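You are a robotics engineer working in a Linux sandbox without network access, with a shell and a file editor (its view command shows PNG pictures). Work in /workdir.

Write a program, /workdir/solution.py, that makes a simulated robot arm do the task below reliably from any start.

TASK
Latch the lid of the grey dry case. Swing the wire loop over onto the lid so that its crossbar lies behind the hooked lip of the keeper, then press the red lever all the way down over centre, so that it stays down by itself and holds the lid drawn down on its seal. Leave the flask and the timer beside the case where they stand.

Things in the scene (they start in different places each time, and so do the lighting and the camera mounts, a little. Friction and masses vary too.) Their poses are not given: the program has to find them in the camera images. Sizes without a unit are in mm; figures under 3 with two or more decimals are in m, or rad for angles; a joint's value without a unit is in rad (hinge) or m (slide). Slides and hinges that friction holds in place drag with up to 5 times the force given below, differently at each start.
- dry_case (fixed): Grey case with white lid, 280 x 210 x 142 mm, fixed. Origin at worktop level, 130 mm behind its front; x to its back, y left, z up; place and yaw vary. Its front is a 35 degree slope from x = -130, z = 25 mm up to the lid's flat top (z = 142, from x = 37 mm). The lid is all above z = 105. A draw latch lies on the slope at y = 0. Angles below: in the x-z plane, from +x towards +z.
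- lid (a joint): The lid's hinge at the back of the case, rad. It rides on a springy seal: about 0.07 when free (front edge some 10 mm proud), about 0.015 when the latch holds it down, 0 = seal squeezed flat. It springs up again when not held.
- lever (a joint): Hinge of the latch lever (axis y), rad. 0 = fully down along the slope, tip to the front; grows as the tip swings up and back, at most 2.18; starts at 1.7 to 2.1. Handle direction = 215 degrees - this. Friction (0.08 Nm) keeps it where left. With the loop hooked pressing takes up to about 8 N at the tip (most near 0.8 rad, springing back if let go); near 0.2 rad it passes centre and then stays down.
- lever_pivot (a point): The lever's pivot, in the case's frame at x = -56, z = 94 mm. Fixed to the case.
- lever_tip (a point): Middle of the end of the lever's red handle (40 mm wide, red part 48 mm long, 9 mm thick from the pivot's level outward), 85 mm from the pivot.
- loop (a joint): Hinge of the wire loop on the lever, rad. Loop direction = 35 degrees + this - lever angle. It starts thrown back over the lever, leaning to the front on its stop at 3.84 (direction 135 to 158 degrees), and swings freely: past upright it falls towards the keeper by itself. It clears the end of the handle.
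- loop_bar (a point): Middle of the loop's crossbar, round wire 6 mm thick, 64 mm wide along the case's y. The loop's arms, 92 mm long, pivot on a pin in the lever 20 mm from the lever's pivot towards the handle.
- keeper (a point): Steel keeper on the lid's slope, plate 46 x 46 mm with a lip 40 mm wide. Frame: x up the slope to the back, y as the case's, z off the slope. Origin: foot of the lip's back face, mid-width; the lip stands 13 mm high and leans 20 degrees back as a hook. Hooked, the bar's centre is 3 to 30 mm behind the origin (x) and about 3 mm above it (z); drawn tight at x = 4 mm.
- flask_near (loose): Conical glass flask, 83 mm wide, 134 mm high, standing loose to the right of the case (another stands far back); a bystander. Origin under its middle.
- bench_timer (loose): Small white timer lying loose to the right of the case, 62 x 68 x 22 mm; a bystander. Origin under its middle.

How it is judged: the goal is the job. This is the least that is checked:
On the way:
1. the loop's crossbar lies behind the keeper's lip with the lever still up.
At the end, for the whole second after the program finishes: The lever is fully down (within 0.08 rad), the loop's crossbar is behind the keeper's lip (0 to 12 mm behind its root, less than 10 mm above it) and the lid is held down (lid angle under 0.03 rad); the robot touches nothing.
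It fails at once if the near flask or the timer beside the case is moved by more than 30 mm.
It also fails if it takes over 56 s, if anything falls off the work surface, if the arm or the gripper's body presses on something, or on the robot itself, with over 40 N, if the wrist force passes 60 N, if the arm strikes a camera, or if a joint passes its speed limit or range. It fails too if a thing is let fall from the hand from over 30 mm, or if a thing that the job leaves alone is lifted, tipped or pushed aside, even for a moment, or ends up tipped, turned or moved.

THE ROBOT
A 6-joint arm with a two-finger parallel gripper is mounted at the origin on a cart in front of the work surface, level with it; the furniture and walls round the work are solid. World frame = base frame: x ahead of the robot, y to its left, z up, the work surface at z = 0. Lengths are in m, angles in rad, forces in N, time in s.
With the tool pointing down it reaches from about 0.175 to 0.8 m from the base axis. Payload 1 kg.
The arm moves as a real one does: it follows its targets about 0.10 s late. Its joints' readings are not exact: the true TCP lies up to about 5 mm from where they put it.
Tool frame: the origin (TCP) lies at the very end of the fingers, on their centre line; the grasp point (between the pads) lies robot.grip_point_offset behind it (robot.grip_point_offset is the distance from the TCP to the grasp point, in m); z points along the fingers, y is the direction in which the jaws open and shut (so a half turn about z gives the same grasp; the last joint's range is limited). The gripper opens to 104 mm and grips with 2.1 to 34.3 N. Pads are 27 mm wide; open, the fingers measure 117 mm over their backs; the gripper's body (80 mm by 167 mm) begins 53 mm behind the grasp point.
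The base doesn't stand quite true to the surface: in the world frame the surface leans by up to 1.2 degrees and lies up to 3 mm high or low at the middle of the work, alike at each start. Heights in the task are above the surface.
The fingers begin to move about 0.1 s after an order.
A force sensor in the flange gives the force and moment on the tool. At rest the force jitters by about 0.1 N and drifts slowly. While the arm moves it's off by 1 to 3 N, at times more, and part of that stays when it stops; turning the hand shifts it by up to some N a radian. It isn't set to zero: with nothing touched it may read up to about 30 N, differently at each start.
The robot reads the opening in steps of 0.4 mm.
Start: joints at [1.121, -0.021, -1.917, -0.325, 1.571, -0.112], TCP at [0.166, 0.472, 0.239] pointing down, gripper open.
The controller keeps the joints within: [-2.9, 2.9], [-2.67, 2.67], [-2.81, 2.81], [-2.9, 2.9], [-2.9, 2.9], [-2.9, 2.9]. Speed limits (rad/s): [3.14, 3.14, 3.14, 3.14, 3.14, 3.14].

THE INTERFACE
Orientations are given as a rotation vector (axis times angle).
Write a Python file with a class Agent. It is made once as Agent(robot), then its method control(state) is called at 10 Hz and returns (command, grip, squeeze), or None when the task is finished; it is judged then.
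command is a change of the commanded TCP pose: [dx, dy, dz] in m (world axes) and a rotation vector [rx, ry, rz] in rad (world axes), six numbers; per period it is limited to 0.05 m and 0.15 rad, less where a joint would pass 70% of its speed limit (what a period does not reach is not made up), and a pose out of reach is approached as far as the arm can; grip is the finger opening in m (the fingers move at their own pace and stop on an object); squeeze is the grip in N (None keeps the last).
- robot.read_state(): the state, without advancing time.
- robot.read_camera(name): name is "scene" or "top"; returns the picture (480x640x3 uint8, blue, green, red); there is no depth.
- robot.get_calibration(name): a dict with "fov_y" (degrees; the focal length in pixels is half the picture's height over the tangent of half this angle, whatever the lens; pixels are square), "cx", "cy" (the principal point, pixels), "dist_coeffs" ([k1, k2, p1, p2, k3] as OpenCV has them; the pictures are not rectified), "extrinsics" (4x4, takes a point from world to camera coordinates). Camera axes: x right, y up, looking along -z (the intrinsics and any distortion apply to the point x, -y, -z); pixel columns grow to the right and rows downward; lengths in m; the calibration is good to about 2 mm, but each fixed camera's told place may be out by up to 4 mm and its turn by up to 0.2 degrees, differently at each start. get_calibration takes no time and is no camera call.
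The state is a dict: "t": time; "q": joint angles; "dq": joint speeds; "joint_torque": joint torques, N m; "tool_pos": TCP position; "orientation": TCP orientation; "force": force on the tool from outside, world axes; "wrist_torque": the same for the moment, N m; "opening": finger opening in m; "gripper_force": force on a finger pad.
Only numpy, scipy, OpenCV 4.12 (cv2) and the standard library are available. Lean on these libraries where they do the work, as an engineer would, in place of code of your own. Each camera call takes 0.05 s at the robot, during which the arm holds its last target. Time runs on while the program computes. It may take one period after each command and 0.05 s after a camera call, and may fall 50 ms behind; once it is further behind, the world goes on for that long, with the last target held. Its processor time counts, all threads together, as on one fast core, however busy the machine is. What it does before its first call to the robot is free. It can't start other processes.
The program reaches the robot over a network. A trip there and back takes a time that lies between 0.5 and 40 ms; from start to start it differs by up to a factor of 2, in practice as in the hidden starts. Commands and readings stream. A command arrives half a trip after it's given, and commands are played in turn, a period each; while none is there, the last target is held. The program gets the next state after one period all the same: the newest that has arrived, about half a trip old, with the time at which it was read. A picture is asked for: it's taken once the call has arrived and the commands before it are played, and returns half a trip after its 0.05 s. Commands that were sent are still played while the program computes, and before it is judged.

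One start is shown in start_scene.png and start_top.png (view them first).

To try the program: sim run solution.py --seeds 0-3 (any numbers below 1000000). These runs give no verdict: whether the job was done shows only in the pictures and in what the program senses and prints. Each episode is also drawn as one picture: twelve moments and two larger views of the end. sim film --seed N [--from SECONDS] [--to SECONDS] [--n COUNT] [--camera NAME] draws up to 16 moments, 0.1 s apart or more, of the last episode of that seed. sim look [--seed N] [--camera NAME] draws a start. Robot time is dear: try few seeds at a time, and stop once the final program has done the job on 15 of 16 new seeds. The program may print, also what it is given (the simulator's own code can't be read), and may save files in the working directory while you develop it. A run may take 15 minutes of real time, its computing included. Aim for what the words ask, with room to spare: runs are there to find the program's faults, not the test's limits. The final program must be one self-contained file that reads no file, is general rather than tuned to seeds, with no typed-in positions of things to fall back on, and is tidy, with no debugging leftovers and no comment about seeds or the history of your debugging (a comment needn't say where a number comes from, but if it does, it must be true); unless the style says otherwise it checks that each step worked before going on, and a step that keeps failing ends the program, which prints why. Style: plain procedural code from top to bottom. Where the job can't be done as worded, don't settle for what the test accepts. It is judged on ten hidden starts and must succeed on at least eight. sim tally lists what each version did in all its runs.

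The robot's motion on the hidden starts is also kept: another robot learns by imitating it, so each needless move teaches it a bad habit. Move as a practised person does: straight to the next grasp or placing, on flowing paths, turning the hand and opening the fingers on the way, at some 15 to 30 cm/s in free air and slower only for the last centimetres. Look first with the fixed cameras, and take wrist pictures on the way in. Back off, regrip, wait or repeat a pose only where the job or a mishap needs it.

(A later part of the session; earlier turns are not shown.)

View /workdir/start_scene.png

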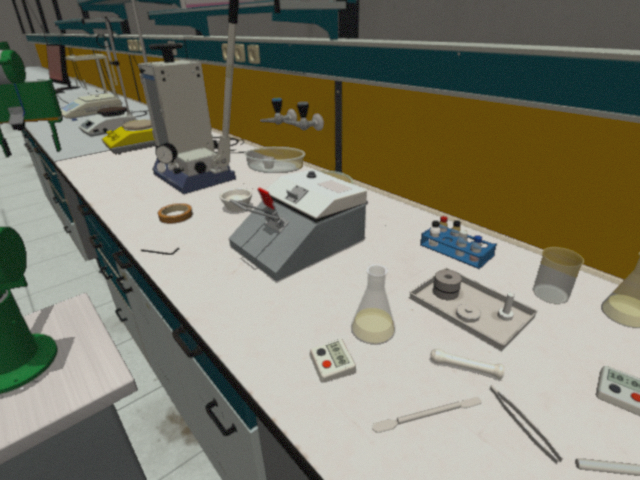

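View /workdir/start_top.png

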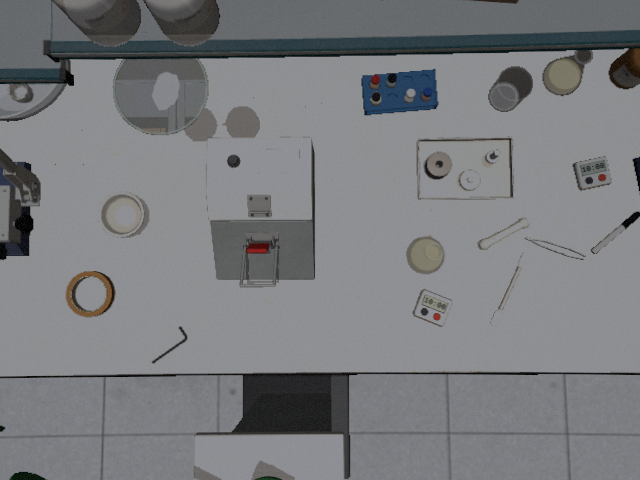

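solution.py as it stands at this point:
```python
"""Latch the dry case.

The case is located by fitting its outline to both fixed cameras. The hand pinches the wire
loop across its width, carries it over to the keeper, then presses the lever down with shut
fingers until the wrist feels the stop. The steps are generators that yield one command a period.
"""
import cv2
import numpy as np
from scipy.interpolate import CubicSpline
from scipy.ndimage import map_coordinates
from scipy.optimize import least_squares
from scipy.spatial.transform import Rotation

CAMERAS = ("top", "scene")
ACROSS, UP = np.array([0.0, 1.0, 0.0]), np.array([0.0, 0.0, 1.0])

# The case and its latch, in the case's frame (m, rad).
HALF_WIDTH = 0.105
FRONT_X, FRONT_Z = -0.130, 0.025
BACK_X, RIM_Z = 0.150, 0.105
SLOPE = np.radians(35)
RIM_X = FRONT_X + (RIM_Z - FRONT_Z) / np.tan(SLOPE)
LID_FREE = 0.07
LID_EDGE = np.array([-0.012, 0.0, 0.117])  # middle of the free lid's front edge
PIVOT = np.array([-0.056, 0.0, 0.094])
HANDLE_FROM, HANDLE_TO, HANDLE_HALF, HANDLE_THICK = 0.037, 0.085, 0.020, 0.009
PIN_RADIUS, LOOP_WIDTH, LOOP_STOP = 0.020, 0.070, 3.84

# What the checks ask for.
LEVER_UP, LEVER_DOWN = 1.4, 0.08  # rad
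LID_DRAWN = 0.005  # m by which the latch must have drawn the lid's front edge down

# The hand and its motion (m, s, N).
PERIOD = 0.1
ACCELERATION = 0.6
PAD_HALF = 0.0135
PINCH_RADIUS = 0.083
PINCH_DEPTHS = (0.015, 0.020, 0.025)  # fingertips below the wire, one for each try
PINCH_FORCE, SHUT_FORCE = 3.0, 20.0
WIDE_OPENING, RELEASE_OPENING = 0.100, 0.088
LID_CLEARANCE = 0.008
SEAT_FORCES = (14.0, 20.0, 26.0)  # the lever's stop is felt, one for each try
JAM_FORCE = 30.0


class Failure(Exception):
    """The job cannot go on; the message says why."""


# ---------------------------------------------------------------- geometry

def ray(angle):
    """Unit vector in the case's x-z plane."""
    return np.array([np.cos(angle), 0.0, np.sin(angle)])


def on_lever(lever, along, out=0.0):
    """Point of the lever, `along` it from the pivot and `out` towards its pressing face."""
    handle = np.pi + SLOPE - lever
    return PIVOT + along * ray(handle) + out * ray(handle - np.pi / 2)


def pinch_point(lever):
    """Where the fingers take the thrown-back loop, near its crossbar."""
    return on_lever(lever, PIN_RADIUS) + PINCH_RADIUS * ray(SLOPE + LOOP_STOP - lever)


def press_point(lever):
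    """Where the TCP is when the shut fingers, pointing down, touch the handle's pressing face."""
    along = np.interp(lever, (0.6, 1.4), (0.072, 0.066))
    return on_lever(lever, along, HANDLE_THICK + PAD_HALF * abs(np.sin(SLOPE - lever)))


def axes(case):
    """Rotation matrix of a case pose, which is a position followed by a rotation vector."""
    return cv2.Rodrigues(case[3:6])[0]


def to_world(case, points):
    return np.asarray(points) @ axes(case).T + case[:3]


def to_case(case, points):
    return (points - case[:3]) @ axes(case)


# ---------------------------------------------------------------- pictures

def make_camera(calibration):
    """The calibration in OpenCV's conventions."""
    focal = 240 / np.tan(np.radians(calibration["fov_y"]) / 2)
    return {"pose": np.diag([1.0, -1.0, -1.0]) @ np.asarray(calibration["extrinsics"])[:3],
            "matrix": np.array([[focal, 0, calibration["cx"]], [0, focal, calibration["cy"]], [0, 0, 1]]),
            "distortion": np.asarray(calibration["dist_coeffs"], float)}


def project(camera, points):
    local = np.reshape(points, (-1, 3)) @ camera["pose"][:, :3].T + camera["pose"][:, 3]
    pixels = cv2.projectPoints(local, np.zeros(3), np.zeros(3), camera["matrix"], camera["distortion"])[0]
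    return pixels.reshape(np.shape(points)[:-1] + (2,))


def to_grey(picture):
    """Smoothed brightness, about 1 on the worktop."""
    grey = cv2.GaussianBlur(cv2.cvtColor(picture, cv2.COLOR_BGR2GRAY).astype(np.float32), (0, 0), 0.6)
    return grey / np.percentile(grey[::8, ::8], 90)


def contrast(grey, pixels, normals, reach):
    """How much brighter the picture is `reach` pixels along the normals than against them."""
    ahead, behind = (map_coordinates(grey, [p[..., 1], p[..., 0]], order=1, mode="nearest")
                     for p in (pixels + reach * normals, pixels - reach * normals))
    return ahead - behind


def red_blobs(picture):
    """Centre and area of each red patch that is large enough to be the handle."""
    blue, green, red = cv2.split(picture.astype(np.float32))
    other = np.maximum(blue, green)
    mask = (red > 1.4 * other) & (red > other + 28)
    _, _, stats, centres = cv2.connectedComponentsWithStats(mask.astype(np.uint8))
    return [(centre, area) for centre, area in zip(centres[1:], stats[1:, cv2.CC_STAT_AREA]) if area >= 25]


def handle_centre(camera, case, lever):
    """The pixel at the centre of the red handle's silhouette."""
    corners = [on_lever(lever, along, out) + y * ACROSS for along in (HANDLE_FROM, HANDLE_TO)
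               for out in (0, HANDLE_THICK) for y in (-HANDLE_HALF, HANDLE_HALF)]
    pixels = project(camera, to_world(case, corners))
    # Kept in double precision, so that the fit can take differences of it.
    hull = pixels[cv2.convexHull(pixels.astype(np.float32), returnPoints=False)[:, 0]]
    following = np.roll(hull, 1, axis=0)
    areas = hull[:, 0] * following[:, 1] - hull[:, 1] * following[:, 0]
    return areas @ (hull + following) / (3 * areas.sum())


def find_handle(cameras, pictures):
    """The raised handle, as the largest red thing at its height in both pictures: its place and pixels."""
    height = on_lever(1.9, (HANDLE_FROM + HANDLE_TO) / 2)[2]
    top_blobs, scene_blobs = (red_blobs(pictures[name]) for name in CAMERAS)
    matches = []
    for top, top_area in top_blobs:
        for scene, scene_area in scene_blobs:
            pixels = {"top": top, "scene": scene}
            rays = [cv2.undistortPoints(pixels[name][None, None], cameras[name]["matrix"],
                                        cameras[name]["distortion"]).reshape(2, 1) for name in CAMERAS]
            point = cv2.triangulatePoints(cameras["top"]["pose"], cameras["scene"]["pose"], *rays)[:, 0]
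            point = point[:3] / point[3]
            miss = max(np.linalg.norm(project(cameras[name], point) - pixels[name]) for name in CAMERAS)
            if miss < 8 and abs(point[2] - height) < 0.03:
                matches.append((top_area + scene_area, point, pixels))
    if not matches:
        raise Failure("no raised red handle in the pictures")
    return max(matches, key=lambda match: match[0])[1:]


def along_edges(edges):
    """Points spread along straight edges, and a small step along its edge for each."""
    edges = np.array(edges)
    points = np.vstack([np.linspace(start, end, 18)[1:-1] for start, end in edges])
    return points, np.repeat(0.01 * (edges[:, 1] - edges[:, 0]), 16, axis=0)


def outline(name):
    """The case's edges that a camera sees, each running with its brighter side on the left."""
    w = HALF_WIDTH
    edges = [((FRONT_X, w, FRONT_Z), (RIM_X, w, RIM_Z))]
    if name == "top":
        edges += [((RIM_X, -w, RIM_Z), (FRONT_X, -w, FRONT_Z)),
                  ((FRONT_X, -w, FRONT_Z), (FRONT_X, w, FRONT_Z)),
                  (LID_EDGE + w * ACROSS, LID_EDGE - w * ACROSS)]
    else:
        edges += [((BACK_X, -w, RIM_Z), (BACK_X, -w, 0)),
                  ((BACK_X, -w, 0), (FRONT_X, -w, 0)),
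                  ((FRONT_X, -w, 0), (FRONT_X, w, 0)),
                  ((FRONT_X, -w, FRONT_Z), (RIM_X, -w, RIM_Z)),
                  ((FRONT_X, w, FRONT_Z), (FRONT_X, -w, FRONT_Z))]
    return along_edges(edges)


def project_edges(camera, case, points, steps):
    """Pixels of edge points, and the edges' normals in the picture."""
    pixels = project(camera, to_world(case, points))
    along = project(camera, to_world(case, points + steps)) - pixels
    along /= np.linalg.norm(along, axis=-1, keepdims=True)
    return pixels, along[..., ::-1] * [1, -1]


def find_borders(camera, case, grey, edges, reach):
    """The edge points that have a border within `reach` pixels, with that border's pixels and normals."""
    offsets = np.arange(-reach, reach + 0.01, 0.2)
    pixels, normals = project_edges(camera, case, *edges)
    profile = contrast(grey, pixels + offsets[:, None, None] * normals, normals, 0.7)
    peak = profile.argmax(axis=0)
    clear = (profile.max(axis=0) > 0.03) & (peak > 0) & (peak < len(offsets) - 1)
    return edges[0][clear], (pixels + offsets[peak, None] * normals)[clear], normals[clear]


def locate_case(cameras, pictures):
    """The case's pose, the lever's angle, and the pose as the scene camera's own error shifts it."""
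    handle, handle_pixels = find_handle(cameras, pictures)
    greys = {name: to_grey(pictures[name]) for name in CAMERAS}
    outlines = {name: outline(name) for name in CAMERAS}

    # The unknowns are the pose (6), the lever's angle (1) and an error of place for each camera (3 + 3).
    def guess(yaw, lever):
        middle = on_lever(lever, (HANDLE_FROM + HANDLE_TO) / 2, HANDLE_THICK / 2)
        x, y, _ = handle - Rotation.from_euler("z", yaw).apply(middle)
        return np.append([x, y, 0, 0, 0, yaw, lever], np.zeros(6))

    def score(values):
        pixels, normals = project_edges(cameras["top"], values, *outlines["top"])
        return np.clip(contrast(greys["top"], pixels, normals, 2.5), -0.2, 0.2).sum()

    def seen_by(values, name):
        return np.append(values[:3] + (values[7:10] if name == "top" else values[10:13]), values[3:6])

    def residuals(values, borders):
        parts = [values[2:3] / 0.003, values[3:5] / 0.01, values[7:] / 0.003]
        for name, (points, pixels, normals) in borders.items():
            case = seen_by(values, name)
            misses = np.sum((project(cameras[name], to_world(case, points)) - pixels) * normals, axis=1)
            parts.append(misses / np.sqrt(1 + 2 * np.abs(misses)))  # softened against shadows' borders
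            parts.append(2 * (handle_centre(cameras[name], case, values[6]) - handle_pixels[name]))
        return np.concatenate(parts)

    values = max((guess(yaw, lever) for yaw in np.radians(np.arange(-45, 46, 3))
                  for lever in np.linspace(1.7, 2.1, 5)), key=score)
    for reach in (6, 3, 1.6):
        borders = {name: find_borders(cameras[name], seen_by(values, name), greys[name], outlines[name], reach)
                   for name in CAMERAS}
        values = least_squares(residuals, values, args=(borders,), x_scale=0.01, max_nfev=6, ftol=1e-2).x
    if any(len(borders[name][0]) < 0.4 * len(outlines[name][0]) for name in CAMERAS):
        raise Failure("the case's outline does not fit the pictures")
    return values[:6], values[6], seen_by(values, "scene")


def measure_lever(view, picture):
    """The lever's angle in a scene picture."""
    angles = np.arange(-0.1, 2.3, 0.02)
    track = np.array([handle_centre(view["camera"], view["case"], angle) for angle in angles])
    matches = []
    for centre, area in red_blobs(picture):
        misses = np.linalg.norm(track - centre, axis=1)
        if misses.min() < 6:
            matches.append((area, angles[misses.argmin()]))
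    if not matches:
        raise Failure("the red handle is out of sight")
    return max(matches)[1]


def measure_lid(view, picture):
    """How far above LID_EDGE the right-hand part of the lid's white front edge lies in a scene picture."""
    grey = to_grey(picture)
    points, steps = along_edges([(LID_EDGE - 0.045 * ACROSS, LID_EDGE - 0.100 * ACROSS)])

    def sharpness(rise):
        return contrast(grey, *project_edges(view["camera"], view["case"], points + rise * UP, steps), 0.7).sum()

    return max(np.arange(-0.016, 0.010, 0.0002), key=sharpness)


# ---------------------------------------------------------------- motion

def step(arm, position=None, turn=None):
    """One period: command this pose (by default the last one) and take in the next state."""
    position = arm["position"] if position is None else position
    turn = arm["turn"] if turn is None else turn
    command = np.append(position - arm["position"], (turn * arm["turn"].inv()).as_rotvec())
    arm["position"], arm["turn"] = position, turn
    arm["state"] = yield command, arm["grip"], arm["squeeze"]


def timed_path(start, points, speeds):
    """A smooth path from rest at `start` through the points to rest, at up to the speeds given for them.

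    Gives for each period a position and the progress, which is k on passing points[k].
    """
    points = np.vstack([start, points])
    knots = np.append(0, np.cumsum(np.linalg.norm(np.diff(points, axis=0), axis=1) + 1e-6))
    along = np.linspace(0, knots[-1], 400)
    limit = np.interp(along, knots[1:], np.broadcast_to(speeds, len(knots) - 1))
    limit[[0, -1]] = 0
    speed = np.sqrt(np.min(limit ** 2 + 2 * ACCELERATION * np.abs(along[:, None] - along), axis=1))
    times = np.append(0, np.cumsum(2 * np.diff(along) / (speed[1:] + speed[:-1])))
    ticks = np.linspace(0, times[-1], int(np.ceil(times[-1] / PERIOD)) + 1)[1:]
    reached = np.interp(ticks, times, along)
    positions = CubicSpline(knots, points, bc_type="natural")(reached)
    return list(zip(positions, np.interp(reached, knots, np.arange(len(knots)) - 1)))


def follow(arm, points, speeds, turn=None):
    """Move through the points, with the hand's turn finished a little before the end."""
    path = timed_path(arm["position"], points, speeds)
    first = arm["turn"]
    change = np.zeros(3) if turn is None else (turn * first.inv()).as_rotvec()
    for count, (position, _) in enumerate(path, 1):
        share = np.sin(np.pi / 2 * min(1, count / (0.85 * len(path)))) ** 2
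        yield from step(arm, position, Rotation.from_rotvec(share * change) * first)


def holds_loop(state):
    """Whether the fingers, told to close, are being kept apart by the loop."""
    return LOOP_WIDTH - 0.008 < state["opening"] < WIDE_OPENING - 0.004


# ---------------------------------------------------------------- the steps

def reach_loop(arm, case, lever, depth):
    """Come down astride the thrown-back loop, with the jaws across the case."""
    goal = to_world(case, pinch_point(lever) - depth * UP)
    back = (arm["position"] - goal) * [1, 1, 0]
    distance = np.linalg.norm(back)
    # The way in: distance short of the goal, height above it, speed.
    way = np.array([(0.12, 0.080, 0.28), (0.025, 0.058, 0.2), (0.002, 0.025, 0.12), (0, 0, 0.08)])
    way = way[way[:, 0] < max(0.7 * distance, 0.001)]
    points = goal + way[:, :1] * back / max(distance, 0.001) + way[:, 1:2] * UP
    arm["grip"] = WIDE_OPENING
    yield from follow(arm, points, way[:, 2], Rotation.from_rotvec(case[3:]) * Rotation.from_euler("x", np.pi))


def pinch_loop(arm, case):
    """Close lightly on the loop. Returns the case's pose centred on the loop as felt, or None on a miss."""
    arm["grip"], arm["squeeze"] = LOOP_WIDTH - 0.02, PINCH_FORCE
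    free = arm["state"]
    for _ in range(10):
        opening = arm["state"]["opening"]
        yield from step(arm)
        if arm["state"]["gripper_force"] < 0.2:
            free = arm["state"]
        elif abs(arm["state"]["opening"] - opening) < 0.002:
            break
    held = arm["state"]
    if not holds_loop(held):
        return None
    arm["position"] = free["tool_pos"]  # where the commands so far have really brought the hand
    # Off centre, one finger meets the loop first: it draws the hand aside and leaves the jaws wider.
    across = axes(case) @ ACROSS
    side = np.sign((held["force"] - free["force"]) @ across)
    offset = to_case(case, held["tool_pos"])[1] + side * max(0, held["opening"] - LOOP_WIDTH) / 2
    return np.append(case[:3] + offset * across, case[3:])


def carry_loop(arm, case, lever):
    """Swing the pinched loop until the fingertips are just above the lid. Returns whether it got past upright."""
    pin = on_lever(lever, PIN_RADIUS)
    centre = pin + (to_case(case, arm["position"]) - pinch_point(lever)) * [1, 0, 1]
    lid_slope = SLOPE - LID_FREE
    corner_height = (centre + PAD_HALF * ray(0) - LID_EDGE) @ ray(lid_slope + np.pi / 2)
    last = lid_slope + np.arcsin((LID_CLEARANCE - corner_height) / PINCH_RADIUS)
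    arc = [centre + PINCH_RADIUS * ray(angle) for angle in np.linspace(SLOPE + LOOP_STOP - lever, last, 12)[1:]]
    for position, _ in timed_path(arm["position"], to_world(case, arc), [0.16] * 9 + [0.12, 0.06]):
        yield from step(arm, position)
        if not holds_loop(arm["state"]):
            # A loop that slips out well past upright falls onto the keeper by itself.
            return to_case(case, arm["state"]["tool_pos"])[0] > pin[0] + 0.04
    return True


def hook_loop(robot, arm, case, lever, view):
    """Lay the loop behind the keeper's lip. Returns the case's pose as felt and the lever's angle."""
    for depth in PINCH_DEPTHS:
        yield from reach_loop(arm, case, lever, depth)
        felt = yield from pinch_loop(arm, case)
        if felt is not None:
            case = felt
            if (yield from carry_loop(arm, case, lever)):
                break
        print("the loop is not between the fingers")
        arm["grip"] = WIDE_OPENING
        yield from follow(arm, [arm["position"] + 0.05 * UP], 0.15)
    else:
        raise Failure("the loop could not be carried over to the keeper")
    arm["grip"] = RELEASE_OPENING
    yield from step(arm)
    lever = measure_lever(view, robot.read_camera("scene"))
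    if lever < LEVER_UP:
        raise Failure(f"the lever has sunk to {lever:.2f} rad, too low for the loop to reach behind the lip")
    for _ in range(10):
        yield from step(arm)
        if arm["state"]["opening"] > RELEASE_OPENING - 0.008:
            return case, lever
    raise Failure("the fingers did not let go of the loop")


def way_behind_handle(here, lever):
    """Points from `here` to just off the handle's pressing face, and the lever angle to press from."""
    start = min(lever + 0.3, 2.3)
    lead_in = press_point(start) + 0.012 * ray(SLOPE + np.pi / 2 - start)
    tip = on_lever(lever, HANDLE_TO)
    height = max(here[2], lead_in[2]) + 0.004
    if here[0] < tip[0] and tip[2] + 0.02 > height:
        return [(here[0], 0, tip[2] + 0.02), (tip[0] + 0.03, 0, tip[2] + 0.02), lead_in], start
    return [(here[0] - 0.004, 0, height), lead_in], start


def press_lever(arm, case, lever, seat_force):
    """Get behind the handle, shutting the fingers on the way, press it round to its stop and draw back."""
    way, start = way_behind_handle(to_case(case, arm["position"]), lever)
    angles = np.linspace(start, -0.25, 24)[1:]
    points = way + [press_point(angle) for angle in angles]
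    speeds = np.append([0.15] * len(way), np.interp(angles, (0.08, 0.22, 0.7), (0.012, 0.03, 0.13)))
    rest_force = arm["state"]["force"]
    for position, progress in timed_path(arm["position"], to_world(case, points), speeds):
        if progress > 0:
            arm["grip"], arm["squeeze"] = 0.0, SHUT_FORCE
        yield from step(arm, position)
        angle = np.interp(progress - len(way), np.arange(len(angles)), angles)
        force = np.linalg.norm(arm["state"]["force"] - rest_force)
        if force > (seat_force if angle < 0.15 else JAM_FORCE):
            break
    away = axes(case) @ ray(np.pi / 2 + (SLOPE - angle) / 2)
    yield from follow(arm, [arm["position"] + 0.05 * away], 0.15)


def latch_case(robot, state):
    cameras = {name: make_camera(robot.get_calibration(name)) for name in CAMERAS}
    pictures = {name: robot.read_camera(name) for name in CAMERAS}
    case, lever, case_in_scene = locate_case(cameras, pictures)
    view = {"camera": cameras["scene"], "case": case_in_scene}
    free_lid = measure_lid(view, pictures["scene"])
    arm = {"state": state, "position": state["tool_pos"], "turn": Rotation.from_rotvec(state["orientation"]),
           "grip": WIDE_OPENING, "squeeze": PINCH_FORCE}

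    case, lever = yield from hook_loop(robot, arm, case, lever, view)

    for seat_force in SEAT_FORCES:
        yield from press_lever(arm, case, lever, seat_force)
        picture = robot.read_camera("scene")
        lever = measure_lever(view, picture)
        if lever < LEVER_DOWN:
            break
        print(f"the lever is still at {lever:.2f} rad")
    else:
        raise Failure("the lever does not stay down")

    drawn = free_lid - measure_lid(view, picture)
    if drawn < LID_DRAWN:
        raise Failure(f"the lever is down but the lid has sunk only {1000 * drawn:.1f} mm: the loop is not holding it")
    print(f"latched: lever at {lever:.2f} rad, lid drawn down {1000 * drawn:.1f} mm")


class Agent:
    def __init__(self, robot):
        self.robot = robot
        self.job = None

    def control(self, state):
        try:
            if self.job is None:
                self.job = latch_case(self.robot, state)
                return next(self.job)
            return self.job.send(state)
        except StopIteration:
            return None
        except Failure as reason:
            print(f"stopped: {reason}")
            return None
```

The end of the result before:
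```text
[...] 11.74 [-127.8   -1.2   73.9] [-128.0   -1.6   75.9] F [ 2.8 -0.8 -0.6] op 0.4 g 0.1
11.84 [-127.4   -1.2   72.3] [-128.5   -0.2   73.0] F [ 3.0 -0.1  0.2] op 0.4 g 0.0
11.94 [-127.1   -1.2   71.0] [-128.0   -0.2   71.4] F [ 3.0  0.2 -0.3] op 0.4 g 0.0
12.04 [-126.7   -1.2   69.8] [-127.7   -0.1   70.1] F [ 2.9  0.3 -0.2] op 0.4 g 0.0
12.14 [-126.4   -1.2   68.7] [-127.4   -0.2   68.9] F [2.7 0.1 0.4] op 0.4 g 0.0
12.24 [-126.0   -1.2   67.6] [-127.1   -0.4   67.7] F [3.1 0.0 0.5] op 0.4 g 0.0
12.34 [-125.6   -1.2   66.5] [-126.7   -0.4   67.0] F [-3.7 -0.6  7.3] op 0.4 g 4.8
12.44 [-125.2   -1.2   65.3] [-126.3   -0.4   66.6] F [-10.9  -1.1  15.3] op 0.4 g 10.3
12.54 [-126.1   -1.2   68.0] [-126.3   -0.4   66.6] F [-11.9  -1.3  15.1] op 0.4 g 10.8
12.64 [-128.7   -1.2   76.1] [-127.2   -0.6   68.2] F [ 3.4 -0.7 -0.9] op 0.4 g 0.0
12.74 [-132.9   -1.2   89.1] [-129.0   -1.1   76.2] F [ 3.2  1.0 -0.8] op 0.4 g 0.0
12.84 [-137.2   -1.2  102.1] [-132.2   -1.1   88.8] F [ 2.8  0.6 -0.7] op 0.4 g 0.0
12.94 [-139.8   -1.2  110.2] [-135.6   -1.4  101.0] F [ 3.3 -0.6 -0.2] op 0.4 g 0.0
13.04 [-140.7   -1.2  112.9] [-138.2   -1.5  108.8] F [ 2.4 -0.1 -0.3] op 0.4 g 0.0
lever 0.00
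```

```bash
cd /workdir; python3 - <<'E'
s=open('solution.py').read()
a='''        if arm["state"]["gripper_force"] < 0.2:
            free = arm["state"]
'''
b='''        if arm["state"]["opening"] < LOOP_WIDTH - 0.008:
            break
'''+a
assert a in s
open('solution.py','w').write(s.replace(a,b))
E
sim run solution.py --seeds 100-107
```

```text
seed 100: ran (9.95 s, 0.14 s of it while the program computed)
  peaks (forces smoothed over 0.04 s; joint_speed as a share of its limit): {'wrist_N': 24.4, 'joint_speed': 0.27}
  printed:
    latched: lever at 0.00 rad, lid drawn down 8.2 mm
seed 101: ran (10.14 s, 0.12 s of it while the program computed)
  peaks (forces smoothed over 0.04 s; joint_speed as a share of its limit): {'wrist_N': 19.37, 'joint_speed': 0.28}
  printed:
    latched: lever at -0.02 rad, lid drawn down 7.6 mm
seed 102: ran (9.64 s, 0.12 s of it while the program computed)
  peaks (forces smoothed over 0.04 s; joint_speed as a share of its limit): {'wrist_N': 25.27, 'joint_speed': 0.26}
  printed:
    latched: lever at 0.00 rad, lid drawn down 7.6 mm
seed 103: ran (9.96 s, 0.12 s of it while the program computed)
  peaks (forces smoothed over 0.04 s; joint_speed as a share of its limit): {'wrist_N': 18.7, 'joint_speed': 0.24}
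  printed:
    latched: lever at -0.02 rad, lid drawn down 8.0 mm
seed 104: ran (9.95 s, 0.12 s of it while the program computed)
  peaks (forces smoothed over 0.04 s; joint_speed as a share of its limit): {'wrist_N': 23.16, 'joint_speed': 0.26}
  printed:
    latched: lever at 0.00 rad, lid drawn down 7.8 mm
seed 105: ran (9.87 s, 0.13 s of it while the program computed)
  peaks (forces smoothed over 0.04 s; joint_speed as a share of its limit): {'wrist_N': 27.21, 'joint_speed': 0.27}
  printed:
    latched: lever at 0.00 rad, lid drawn down 7.6 mm
seed 106: ran (10.44 s, 0.11 s of it while the program computed)
  peaks (forces smoothed over 0.04 s; joint_speed as a share of its limit): {'wrist_N': 24.77, 'joint_speed': 0.24}
  printed:
    latched: lever at 0.00 rad, lid drawn down 7.2 mm
seed 107: ran (10.28 s, 0.17 s of it while the program computed)
  peaks (forces smoothed over 0.04 s; joint_speed as a share of its limit): {'wrist_N': 22.46, 'joint_speed': 0.23}
  printed:
    latched: lever at 0.02 rad, lid drawn down 7.4 mm
seed 100 drawn, picture: /workdir/pics/film_20_100.png
seed 101 drawn, picture: /workdir/pics/film_20_101.png
seed 102 drawn, picture: /workdir/pics/film_20_102.png
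seed 103 drawn, picture: /workdir/pics/film_20_103.png
seed 104 drawn, picture: /workdir/pics/film_20_104.png
seed 105 drawn, picture: /workdir/pics/film_20_105.png
seed 106 drawn, picture: /workdir/pics/film_20_106.png
seed 107 drawn, picture: /workdir/pics/film_20_107.png
8 run
```

```bash
cd /workdir; sim film --seed 106 --from 2.8 --to 8.8 --n 16; ls -t pics | head -1
```

```bash
cd /workdir; sim run solution.py --seeds 108-115 | grep -v drawn; sim tally; python3 - <<'E'
import cv2,glob,numpy as np
T=[]
for s in range(100,116):
    im=cv2.imread(sorted(glob.glob(f'pics/film_[0-9]*_{s}.png'))[-1])
    T.append(cv2.resize(im[675+140:675+310,600+170:600+370],None,fx=2.4,fy=2.4,interpolation=cv2.INTER_CUBIC))
cv2.imwrite('a.png',np.vstack([np.hstack(T[i:i+4]) for i in range(0,16,4)]))
E
```

View /workdir/a.png

```text
picture: /workdir/pics/part_0_106.png
part_0_106.png
```

```text
seed 108: ran (10.02 s, 0.1 s of it while the program computed)
  peaks (forces smoothed over 0.04 s; joint_speed as a share of its limit): {'wrist_N': 26.03, 'joint_speed': 0.22}
  printed:
seed 109: ran (10.07 s, 0.15 s of it while the program computed)
  peaks (forces smoothed over 0.04 s; joint_speed as a share of its limit): {'wrist_N': 26.57, 'joint_speed': 0.24}
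  printed:
seed 110: ran (10.16 s, 0.12 s of it while the program computed)
  peaks (forces smoothed over 0.04 s; joint_speed as a share of its limit): {'wrist_N': 22.72, 'joint_speed': 0.25}
  printed:
seed 111: ran (10.26 s, 0.23 s of it while the program computed)
  peaks (forces smoothed over 0.04 s; joint_speed as a share of its limit): {'wrist_N': 24.46, 'joint_speed': 0.26}
  printed:
seed 112: ran (9.77 s, 0.13 s of it while the program computed)
  peaks (forces smoothed over 0.04 s; joint_speed as a share of its limit): {'wrist_N': 27.17, 'joint_speed': 0.23}
  printed:
seed 113: ran (10.06 s, 0.14 s of it while the program computed)
  peaks (forces smoothed over 0.04 s; joint_speed as a share of its limit): {'wrist_N': 17.58, 'joint_speed': 0.26}
  printed:
seed 114: ran (10.77 s, 0.27 s of it while the program computed)
  peaks (forces smoothed over 0.04 s; joint_speed as a share of its limit): {'wrist_N': 25.92, 'joint_speed': 0.25}
  printed:
seed 115: ran (10.39 s, 0.26 s of it while the program computed)
  peaks (forces smoothed over 0.04 s; joint_speed as a share of its limit): {'wrist_N': 18.02, 'joint_speed': 0.23}
  printed:
8 run
version 1, probe.py: 6 runs, on seeds 0-5; peak wrist force 0 N, highest fall 0 mm, largest shift of a thing to be left alone 0 mm
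version 2, dev.py: 1 runs, on seeds 1; peak wrist force 35 N, highest fall 0 mm, largest shift of a thing to be left alone 0 mm
version 3, dev.py: 4 runs, on seeds 0,2-4; peak wrist force 24 N, highest fall 0 mm, largest shift of a thing to be left alone 0 mm
version 4, fault.py: 1 runs, on seeds 5; peak wrist force 24 N, highest fall 0 mm, largest shift of a thing to be left alone 0 mm
version 5, solution.py as it stands: 16 runs, on seeds 100-115; peak wrist force 27 N, highest fall 0 mm, largest shift of a thing to be left alone 1 mm
```

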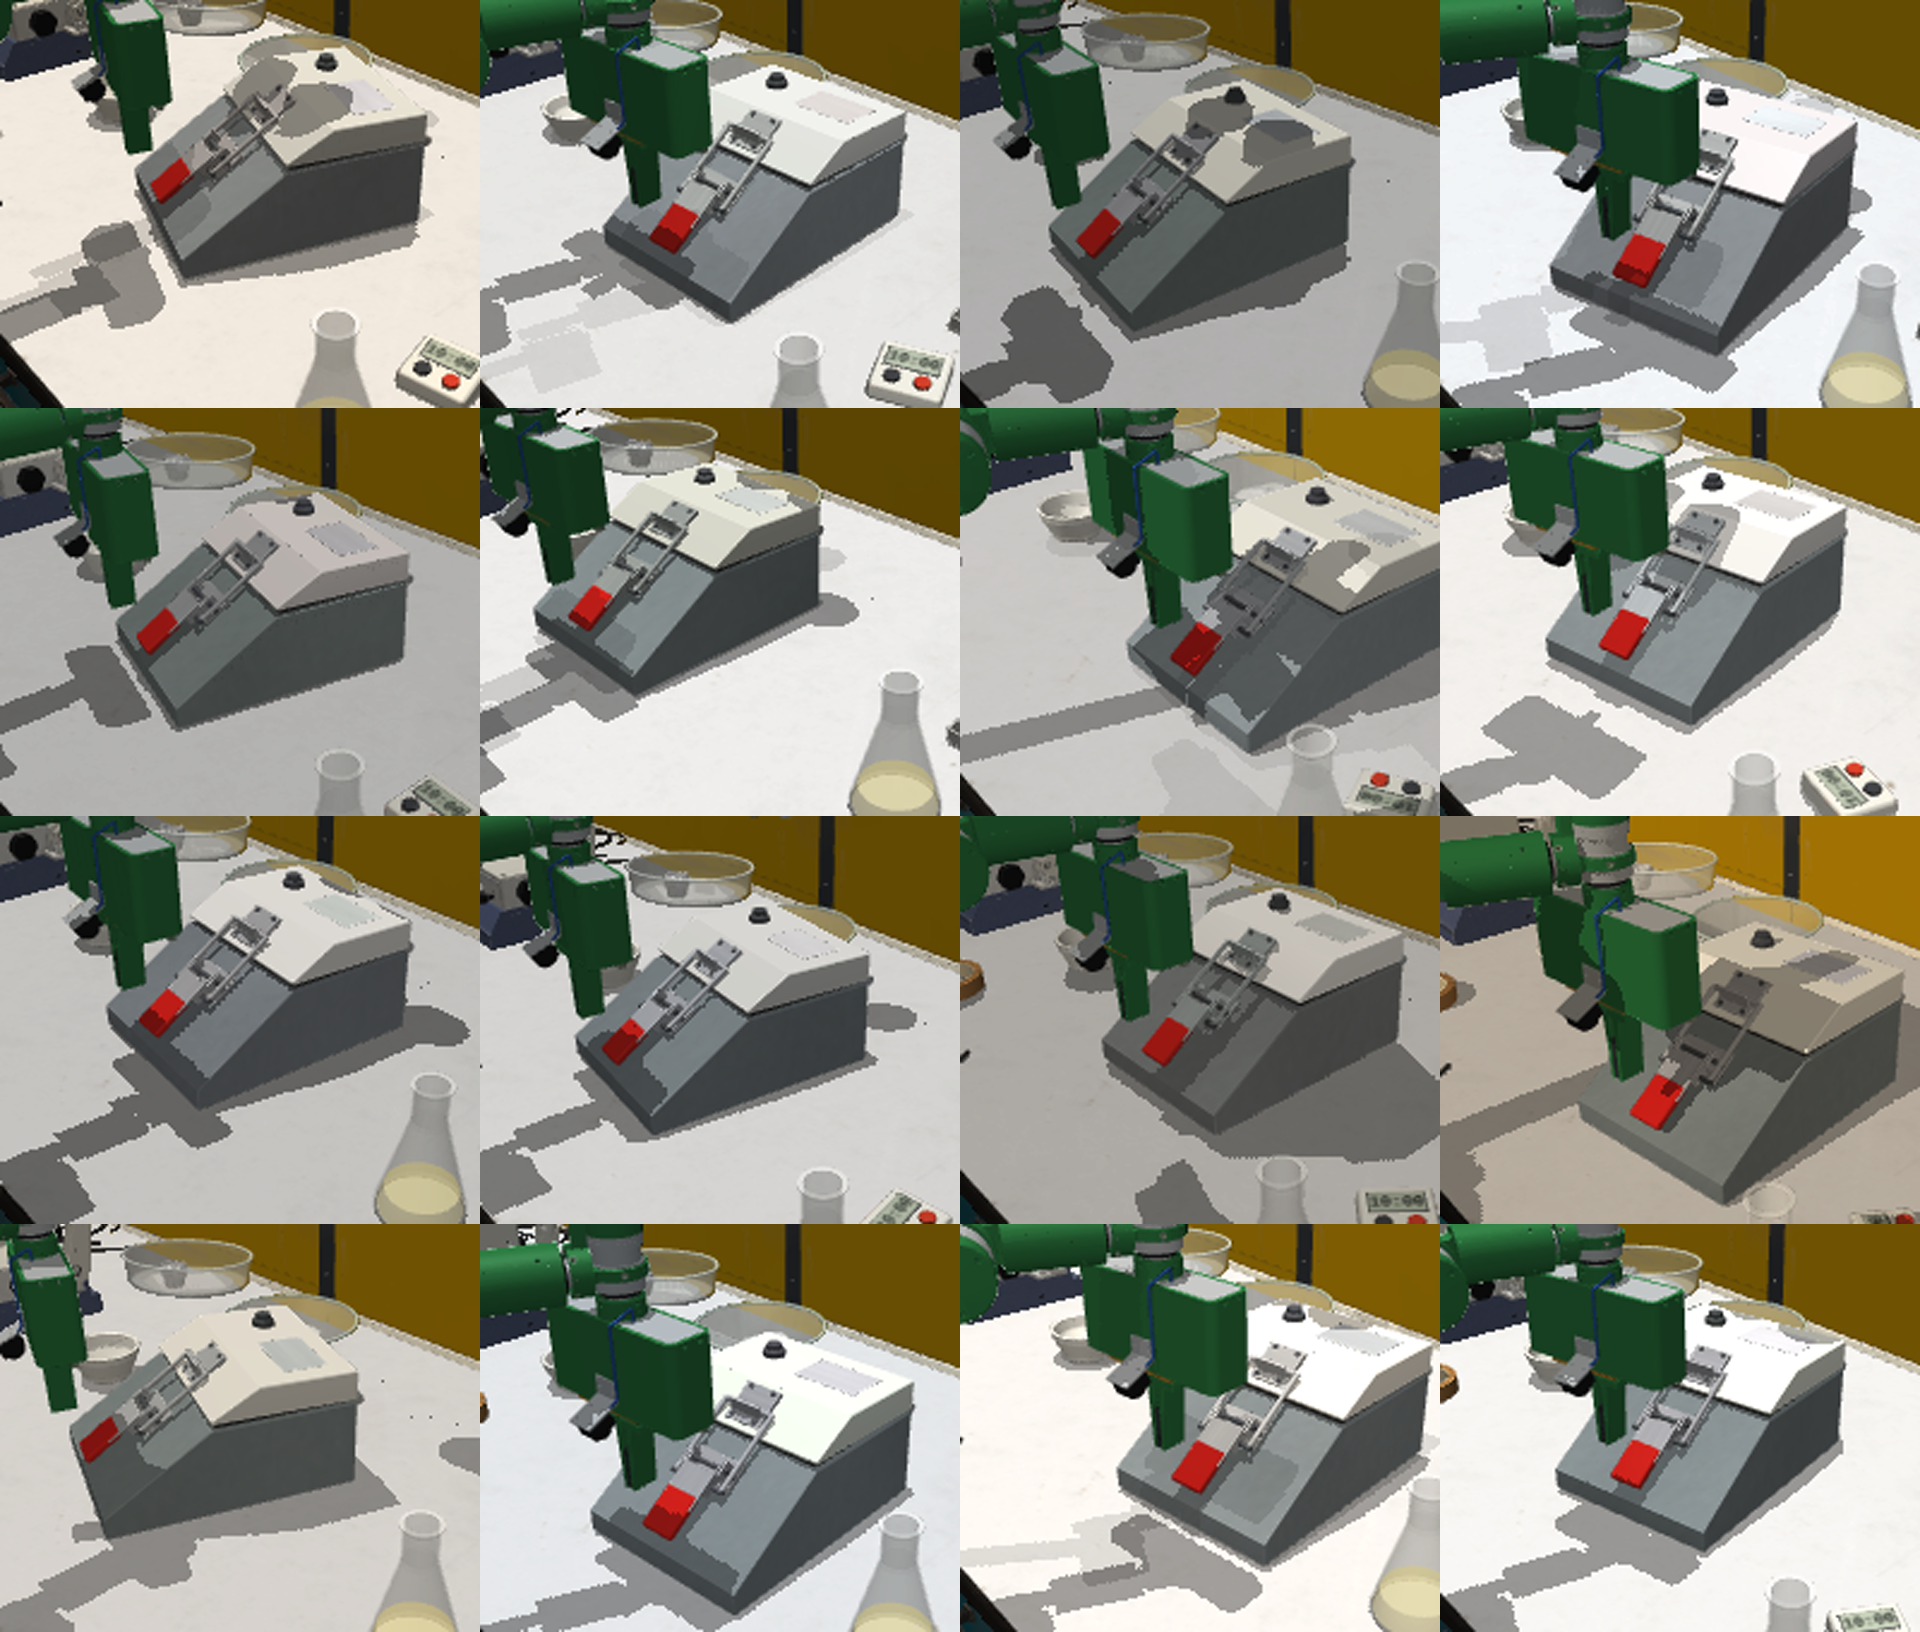

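View /workdir/pics/part_0_106.png

```bash
cd /workdir; rm -rf dev.py fault.py wrap.txt vis.py t.py v.py sn.py lid.py show.py probe.py a.png b.png d __pycache__; sed -n '268,420p' solution.py; ls
```

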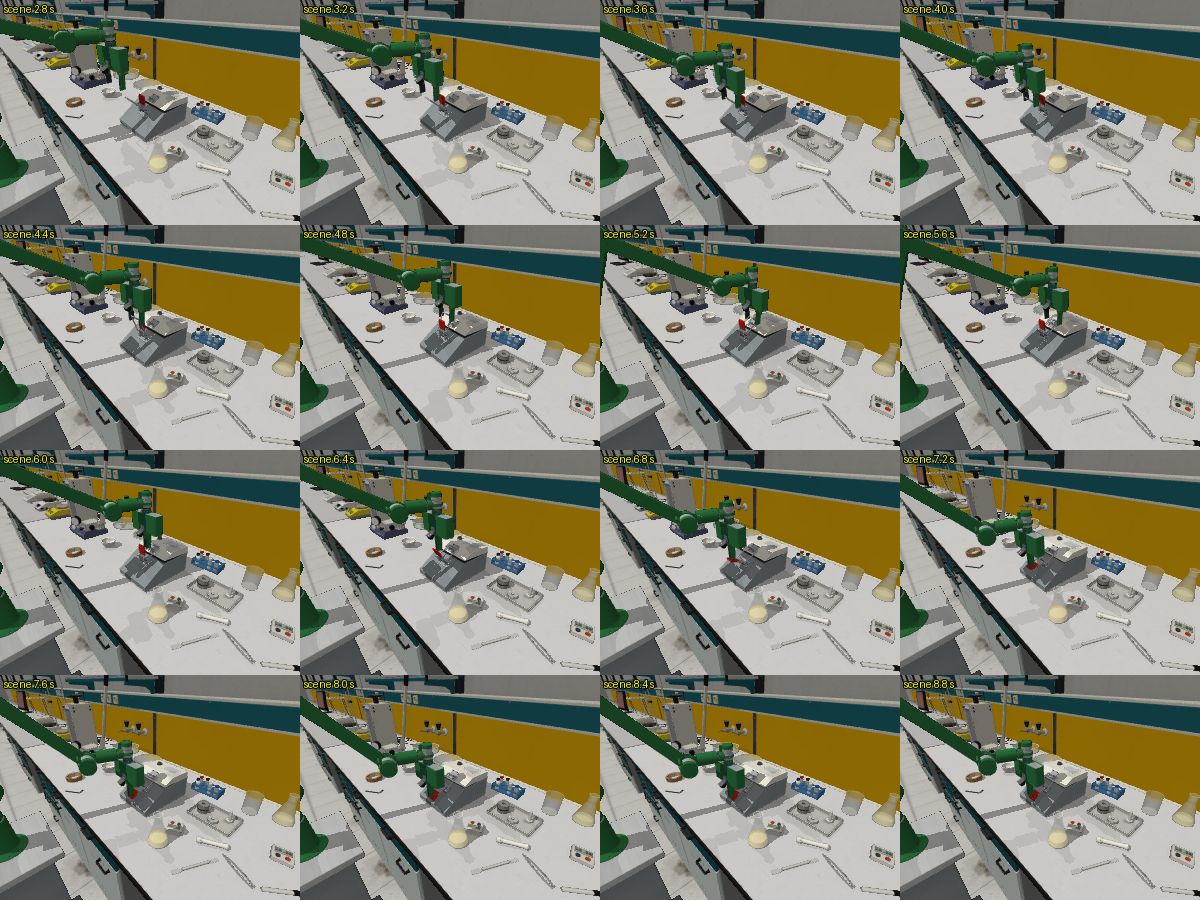

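```text
    turn = arm["turn"] if turn is None else turn
    command = np.append(position - arm["position"], (turn * arm["turn"].inv()).as_rotvec())
    arm["position"], arm["turn"] = position, turn
    arm["state"] = yield command, arm["grip"], arm["squeeze"]


def timed_path(start, points, speeds):
    """A smooth path from rest at `start` through the points to rest, at up to the speeds given for them.

    Gives for each period a position and the progress, which is k on passing points[k].
    """
    points = np.vstack([start, points])
    knots = np.append(0, np.cumsum(np.linalg.norm(np.diff(points, axis=0), axis=1) + 1e-6))
    along = np.linspace(0, knots[-1], 400)
    limit = np.interp(along, knots[1:], np.broadcast_to(speeds, len(knots) - 1))
    limit[[0, -1]] = 0
    speed = np.sqrt(np.min(limit ** 2 + 2 * ACCELERATION * np.abs(along[:, None] - along), axis=1))
    times = np.append(0, np.cumsum(2 * np.diff(along) / (speed[1:] + speed[:-1])))
    ticks = np.linspace(0, times[-1], int(np.ceil(times[-1] / PERIOD)) + 1)[1:]
    reached = np.interp(ticks, times, along)
    positions = CubicSpline(knots, points, bc_type="natural")(reached)
    return list(zip(positions, np.interp(reached, knots, np.arange(len(knots)) - 1)))


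def follow(arm, points, speeds, turn=None):
    """Move through the points, with the hand's turn finished a little before the end."""
    path = timed_path(arm["position"], points, speeds)
    first = arm["turn"]
    change = np.zeros(3) if turn is None else (turn * first.inv()).as_rotvec()
    for count, (position, _) in enumerate(path, 1):
        share = np.sin(np.pi / 2 * min(1, count / (0.85 * len(path)))) ** 2
        yield from step(arm, position, Rotation.from_rotvec(share * change) * first)


def holds_loop(state):
    """Whether the fingers, told to close, are being kept apart by the loop."""
    return LOOP_WIDTH - 0.008 < state["opening"] < WIDE_OPENING - 0.004


# ---------------------------------------------------------------- the steps

def reach_loop(arm, case, lever, depth):
    """Come down astride the thrown-back loop, with the jaws across the case."""
    goal = to_world(case, pinch_point(lever) - depth * UP)
    back = (arm["position"] - goal) * [1, 1, 0]
    distance = np.linalg.norm(back)
    # The way in: distance short of the goal, height above it, speed.
    way = np.array([(0.12, 0.080, 0.28), (0.025, 0.058, 0.2), (0.002, 0.025, 0.12), (0, 0, 0.08)])
    way = way[way[:, 0] < max(0.7 * distance, 0.001)]
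    points = goal + way[:, :1] * back / max(distance, 0.001) + way[:, 1:2] * UP
    arm["grip"] = WIDE_OPENING
    yield from follow(arm, points, way[:, 2], Rotation.from_rotvec(case[3:]) * Rotation.from_euler("x", np.pi))


def pinch_loop(arm, case):
    """Close lightly on the loop. Returns the case's pose centred on the loop as felt, or None on a miss."""
    arm["grip"], arm["squeeze"] = LOOP_WIDTH - 0.02, PINCH_FORCE
    free = arm["state"]
    for _ in range(10):
        opening = arm["state"]["opening"]
        yield from step(arm)
        if arm["state"]["opening"] < LOOP_WIDTH - 0.008:
            break
        if arm["state"]["gripper_force"] < 0.2:
            free = arm["state"]
        elif abs(arm["state"]["opening"] - opening) < 0.002:
            break
    held = arm["state"]
    if not holds_loop(held):
        return None
    arm["position"] = free["tool_pos"]  # where the commands so far have really brought the hand
    # Off centre, one finger meets the loop first: it draws the hand aside and leaves the jaws wider.
    across = axes(case) @ ACROSS
    side = np.sign((held["force"] - free["force"]) @ across)
    offset = to_case(case, held["tool_pos"])[1] + side * max(0, held["opening"] - LOOP_WIDTH) / 2
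    return np.append(case[:3] + offset * across, case[3:])


def carry_loop(arm, case, lever):
    """Swing the pinched loop until the fingertips are just above the lid. Returns whether it got past upright."""
    pin = on_lever(lever, PIN_RADIUS)
    centre = pin + (to_case(case, arm["position"]) - pinch_point(lever)) * [1, 0, 1]
    lid_slope = SLOPE - LID_FREE
    corner_height = (centre + PAD_HALF * ray(0) - LID_EDGE) @ ray(lid_slope + np.pi / 2)
    last = lid_slope + np.arcsin((LID_CLEARANCE - corner_height) / PINCH_RADIUS)
    arc = [centre + PINCH_RADIUS * ray(angle) for angle in np.linspace(SLOPE + LOOP_STOP - lever, last, 12)[1:]]
    for position, _ in timed_path(arm["position"], to_world(case, arc), [0.16] * 9 + [0.12, 0.06]):
        yield from step(arm, position)
        if not holds_loop(arm["state"]):
            # A loop that slips out well past upright falls onto the keeper by itself.
            return to_case(case, arm["state"]["tool_pos"])[0] > pin[0] + 0.04
    return True


def hook_loop(robot, arm, case, lever, view):
    """Lay the loop behind the keeper's lip. Returns the case's pose as felt and the lever's angle."""
    for depth in PINCH_DEPTHS:
        yield from reach_loop(arm, case, lever, depth)
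        felt = yield from pinch_loop(arm, case)
        if felt is not None:
            case = felt
            if (yield from carry_loop(arm, case, lever)):
                break
        print("the loop is not between the fingers")
        arm["grip"] = WIDE_OPENING
        yield from follow(arm, [arm["position"] + 0.05 * UP], 0.15)
    else:
        raise Failure("the loop could not be carried over to the keeper")
    arm["grip"] = RELEASE_OPENING
    yield from step(arm)
    lever = measure_lever(view, robot.read_camera("scene"))
    if lever < LEVER_UP:
        raise Failure(f"the lever has sunk to {lever:.2f} rad, too low for the loop to reach behind the lip")
    for _ in range(10):
        yield from step(arm)
        if arm["state"]["opening"] > RELEASE_OPENING - 0.008:
            return case, lever
    raise Failure("the fingers did not let go of the loop")


def way_behind_handle(here, lever):
    """Points from `here` to just off the handle's pressing face, and the lever angle to press from."""
    start = min(lever + 0.3, 2.3)
    lead_in = press_point(start) + 0.012 * ray(SLOPE + np.pi / 2 - start)
    tip = on_lever(lever, HANDLE_TO)
    height = max(here[2], lead_in[2]) + 0.004
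    if here[0] < tip[0] and tip[2] + 0.02 > height:
        return [(here[0], 0, tip[2] + 0.02), (tip[0] + 0.03, 0, tip[2] + 0.02), lead_in], start
    return [(here[0] - 0.004, 0, height), lead_in], start


def press_lever(arm, case, lever, seat_force):
    """Get behind the handle, shutting the fingers on the way, press it round to its stop and draw back."""
    way, start = way_behind_handle(to_case(case, arm["position"]), lever)
    angles = np.linspace(start, -0.25, 24)[1:]
    points = way + [press_point(angle) for angle in angles]
    speeds = np.append([0.15] * len(way), np.interp(angles, (0.08, 0.22, 0.7), (0.012, 0.03, 0.13)))
    rest_force = arm["state"]["force"]
    for position, progress in timed_path(arm["position"], to_world(case, points), speeds):
        if progress > 0:
            arm["grip"], arm["squeeze"] = 0.0, SHUT_FORCE
        yield from step(arm, position)
        angle = np.interp(progress - len(way), np.arange(len(angles)), angles)
        force = np.linalg.norm(arm["state"]["force"] - rest_force)
        if force > (seat_force if angle < 0.15 else JAM_FORCE):
            break
    away = axes(case) @ ray(np.pi / 2 + (SLOPE - angle) / 2)
    yield from follow(arm, [arm["position"] + 0.05 * away], 0.15)


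def latch_case(robot, state):
    cameras = {name: make_camera(robot.get_calibration(name)) for name in CAMERAS}
    pictures = {name: robot.read_camera(name) for name in CAMERAS}
pics
solution.py
start_scene.png
start_top.png
```

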